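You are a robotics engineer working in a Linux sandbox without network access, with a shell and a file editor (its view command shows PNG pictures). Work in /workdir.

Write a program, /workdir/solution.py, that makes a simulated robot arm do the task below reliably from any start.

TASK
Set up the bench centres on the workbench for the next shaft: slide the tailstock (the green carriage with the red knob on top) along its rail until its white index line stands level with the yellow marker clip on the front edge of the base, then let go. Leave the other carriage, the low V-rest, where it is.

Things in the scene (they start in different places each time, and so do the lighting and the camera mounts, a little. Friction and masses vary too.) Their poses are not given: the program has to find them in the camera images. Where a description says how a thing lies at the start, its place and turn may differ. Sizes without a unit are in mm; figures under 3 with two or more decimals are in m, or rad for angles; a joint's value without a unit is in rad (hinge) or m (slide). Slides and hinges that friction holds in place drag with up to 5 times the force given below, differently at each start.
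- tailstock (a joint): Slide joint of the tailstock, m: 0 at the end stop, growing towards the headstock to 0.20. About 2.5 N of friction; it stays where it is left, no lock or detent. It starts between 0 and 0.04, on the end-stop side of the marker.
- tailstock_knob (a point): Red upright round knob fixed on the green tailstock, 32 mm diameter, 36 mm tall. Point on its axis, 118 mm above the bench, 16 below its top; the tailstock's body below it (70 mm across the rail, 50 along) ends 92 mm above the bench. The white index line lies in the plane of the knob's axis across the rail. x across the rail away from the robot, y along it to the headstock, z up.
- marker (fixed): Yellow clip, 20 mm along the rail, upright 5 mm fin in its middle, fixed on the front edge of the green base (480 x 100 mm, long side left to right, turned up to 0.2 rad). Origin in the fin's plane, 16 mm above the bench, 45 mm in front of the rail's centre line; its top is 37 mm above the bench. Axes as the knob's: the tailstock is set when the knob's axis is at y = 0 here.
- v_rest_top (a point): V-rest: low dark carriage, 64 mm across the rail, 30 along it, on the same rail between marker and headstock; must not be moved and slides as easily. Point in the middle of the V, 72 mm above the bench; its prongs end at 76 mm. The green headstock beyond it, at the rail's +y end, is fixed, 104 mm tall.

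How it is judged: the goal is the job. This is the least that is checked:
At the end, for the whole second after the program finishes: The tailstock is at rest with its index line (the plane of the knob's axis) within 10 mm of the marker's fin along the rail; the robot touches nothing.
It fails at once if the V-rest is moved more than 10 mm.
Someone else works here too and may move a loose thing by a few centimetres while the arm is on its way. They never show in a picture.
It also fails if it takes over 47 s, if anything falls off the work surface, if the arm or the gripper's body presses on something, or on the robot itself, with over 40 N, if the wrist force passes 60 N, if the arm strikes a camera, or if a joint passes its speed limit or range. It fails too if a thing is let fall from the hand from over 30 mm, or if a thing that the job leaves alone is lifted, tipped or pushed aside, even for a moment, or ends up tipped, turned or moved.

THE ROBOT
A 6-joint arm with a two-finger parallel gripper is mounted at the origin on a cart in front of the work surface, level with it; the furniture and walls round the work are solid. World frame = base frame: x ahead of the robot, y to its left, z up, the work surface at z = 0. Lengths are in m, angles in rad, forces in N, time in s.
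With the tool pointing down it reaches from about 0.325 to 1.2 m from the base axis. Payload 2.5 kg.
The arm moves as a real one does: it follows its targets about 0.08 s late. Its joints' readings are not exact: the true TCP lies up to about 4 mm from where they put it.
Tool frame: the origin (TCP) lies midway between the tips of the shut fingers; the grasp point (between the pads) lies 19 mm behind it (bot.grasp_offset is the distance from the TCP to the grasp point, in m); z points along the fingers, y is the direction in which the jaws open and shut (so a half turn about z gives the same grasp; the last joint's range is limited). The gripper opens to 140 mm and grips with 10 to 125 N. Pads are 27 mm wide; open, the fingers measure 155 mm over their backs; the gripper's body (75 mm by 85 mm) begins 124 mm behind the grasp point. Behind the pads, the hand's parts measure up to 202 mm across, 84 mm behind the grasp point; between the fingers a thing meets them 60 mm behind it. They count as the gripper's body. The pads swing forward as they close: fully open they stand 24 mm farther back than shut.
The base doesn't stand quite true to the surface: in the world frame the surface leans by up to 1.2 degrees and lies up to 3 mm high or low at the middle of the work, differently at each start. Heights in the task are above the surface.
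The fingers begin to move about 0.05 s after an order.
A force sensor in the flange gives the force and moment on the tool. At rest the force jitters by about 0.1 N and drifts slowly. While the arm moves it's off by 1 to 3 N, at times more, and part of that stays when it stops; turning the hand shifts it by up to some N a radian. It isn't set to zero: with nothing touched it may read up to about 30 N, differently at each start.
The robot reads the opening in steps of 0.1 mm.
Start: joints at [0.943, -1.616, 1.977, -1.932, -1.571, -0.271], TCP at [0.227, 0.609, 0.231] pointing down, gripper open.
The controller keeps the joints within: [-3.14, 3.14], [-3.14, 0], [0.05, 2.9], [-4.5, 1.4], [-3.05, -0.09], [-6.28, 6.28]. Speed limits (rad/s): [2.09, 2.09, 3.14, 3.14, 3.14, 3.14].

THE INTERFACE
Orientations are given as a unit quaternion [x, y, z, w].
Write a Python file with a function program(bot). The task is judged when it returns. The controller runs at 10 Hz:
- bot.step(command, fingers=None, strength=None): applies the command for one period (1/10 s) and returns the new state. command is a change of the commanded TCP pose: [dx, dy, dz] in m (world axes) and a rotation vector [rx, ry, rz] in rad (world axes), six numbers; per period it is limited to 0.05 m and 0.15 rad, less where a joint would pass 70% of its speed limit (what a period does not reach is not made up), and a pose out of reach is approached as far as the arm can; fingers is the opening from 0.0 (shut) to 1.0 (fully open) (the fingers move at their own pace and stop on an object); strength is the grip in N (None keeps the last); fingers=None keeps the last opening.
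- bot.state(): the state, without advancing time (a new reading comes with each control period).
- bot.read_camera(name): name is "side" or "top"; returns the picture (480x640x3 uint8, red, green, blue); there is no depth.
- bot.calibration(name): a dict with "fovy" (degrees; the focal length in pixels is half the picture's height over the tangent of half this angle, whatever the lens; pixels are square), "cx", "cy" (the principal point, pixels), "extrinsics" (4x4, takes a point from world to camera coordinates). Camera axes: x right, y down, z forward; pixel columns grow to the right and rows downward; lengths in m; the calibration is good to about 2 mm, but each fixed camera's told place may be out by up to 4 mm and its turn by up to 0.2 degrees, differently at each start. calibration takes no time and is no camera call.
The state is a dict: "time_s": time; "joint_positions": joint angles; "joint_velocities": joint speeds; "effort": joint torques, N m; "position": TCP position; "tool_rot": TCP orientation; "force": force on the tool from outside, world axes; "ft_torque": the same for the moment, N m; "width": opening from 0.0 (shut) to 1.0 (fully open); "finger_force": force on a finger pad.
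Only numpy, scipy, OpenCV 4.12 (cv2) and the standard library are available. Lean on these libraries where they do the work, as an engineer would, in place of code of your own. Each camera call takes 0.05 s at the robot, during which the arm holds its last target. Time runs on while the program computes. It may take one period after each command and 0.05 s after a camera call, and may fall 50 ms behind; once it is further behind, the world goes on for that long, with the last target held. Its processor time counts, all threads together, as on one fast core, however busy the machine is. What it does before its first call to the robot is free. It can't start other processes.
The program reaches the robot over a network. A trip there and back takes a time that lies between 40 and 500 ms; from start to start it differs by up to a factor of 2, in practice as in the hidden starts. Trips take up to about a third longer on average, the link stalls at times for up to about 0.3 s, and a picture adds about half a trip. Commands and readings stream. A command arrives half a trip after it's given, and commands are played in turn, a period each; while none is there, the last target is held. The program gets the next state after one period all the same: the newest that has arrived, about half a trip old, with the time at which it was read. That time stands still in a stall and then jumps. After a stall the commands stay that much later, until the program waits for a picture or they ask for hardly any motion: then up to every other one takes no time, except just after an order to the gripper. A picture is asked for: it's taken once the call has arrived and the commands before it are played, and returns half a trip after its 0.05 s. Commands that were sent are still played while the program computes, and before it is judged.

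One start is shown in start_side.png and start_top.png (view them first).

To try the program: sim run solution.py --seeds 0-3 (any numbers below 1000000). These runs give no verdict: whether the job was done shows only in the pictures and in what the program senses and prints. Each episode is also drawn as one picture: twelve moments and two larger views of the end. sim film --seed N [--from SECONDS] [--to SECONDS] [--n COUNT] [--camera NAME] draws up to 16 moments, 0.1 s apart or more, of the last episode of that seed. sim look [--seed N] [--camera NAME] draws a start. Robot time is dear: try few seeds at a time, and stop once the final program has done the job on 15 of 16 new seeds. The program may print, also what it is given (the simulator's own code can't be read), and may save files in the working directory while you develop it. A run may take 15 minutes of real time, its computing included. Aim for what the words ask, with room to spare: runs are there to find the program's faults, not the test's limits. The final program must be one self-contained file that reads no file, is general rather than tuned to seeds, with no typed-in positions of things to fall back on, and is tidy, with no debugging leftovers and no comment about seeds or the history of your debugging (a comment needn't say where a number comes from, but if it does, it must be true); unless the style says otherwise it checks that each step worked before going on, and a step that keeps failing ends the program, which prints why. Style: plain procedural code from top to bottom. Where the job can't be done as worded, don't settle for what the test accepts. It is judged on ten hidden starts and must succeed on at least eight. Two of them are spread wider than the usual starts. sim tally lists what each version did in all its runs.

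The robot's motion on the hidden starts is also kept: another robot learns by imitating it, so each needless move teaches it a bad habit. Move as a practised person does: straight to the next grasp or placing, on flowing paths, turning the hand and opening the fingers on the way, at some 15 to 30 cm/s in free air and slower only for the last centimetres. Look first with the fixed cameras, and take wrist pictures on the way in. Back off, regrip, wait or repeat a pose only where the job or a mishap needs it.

View /workdir/start_side.png

View /workdir/start_top.png

```bash
cd /workdir; ls -la; sim --help; sim run --help; sim look --help
```

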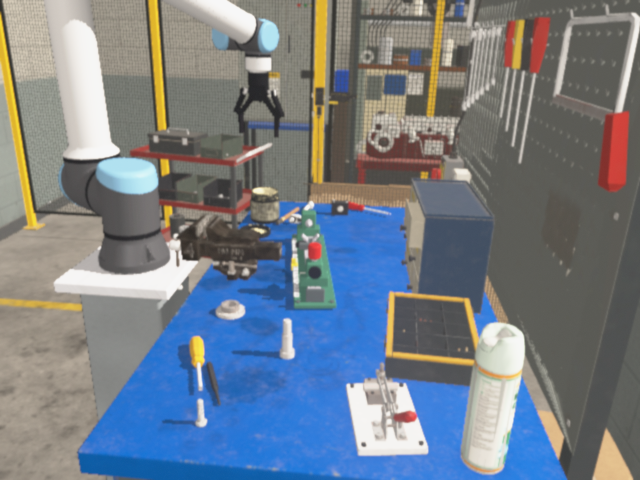

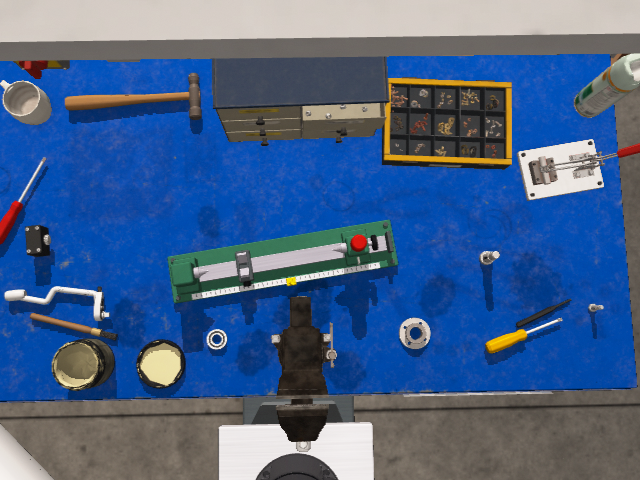

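```text
total 824
drwxr-xr-x  3 agent agent   4096 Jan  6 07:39 .
drwxr-xr-x 23 root  root    4096 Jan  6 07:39 ..
drwxr-xr-x  2 agent agent   4096 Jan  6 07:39 pics
-rw-r--r--  1 agent agent 390930 Jan  1  1970 start_side.png
-rw-r--r--  1 agent agent 436475 Jan  1  1970 start_top.png
usage: sim [-h] {run,look,film,tally} ...

positional arguments:
  {run,look,film,tally}

options:
  -h, --help            show this help message and exit
usage: sim run [-h] [--seeds SEEDS] [--film] program

positional arguments:
  program

options:
  -h, --help     show this help message and exit
  --seeds SEEDS
  --film
usage: sim look [-h] [--seed SEED] [--camera CAMERA]

options:
  -h, --help       show this help message and exit
  --seed SEED
  --camera CAMERA
```

```bash
cd /workdir; for s in 1 2 3 4 5 6; do sim look --seed $s; done; ls pics; sim film --help
cat > probe.py <<'E'
import numpy as np, cv2, pickle, time
def program(bot):
    s=bot.state(); print(s)
    d={n:(bot.read_camera(n),bot.calibration(n)) for n in ("top","side")}
    print({n:d[n][1] for n in d}, bot.grasp_offset, bot.state()["time_s"])
    pickle.dump(d,open("cap_%d.pkl"%(int(d["top"][0].sum())%100000),"wb"))
E
sim run probe.py --seeds 0; ls
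```

```text
picture: /workdir/pics/look_1.png
picture: /workdir/pics/look_2.png
picture: /workdir/pics/look_3.png
picture: /workdir/pics/look_4.png
picture: /workdir/pics/look_5.png
picture: /workdir/pics/look_6.png
look_1.png
look_2.png
look_3.png
look_4.png
look_5.png
look_6.png
usage: sim film [-h] [--seed SEED] [--from START] [--to STOP] [--n N]
                [--camera CAMERA]

options:
  -h, --help       show this help message and exit
  --seed SEED
  --from START
  --to STOP
  --n N
  --camera CAMERA
seed 0: ran (1.91 s)
  peaks (forces smoothed over 0.04 s; joint_speed as a share of its limit): {'wrist_N': 0.03, 'joint_speed': 0.0}
  printed:
    {'time_s': 0.0, 'joint_positions': array([ 0.94298719, -1.61630686,  1.97742435, -1.93189524, -1.57079975,
           -0.27103313]), 'joint_velocities': array([ 6.95749155e-04, -3.92383553e-04, -1.24519510e-03, -8.20281668e-04,
           -1.02233029e-03, -9.99464563e-05]), 'effort': array([ 5.15484311e-03, -4.11344639e+01, -4.45660773e+01, -4.25912442e+00,
           -1.58741142e-02,  2.62396924e-03]), 'position': array([0.22703817, 0.60905833, 0.23120141]), 'tool_rot': array([ 8.21357134e-01,  5.70414286e-01, -8.20335019e-06,  4.67840177e-06]), 'force': array([  3.45806642,   6.52887268, -10.92836398]), 'ft_torque': array([ 0.15841649, -0.20274773, -0.0702928 ]), 'finger_force': 0.0, 'width': 0.9999714285714285}
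    {'top': {'fovy': 39.51553520636132, 'cx': 312.3364882162402, 'cy': 230.5245138260994, 'extrinsics': array([[ 0.00406321, -0.99995177, -0.00894092, -0.01584467],
           [-0.99165333, -0.00287694, -0.1289007 ,  0.55577871],
           [ 0.12886876,  0.00939004, -0.9916172 ,  1.34107721],
           [ 0.        ,  0.        ,  0.        ,  1.        ]])}, 'side': {'fovy': 47.69486081476026, 'cx': 319.3469295866905, 'cy': 239.932331618709, 'extrinsics': array([[ 9.98209602e-01,  5.63971729e-02, -1.99236062e-02,
            -5.24953061e-01],
           [ 6.30118564e-04, -3.42995360e-01, -9.39336886e-01,
             8.19009720e-02],
           [-5.98096493e-02,  9.37642545e-01, -3.42416798e-01,
             1.50464635e+00],
           [ 0.00000000e+00,  0.00000000e+00,  0.00000000e+00,
             1.00000000e+00]])}} 0.0188 0.5417
1 run
cap_58233.pkl
pics
probe.py
start_side.png
start_top.png
```

View /workdir/pics/look_1.png

```bash
cd /workdir; ls -la pics; python3 -c "
import cv2
for i in range(1,7): print(cv2.imread(f'pics/look_{i}.png').shape)"
```

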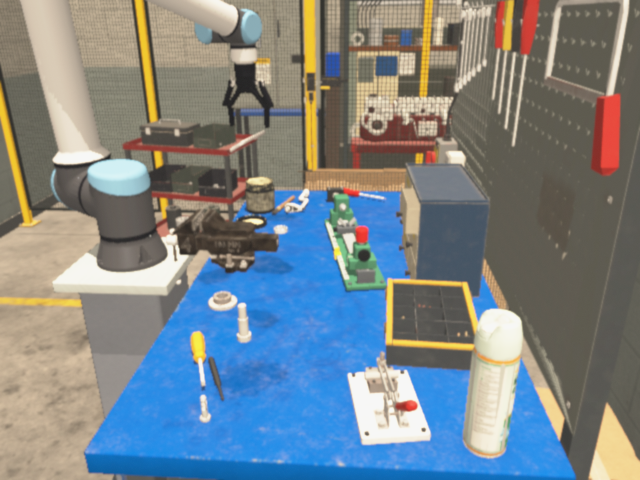

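```text
total 2324
drwxr-xr-x 2 agent agent   4096 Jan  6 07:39 .
drwxr-xr-x 3 agent agent   4096 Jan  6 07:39 ..
-rw-r--r-- 1 agent agent 399413 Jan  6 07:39 look_1.png
-rw-r--r-- 1 agent agent 397207 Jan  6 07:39 look_2.png
-rw-r--r-- 1 agent agent 388495 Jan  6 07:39 look_3.png
-rw-r--r-- 1 agent agent 387553 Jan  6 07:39 look_4.png
-rw-r--r-- 1 agent agent 396570 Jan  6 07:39 look_5.png
-rw-r--r-- 1 agent agent 396288 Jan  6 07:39 look_6.png
(480, 640, 3)
(480, 640, 3)
(480, 640, 3)
(480, 640, 3)
(480, 640, 3)
(480, 640, 3)
```

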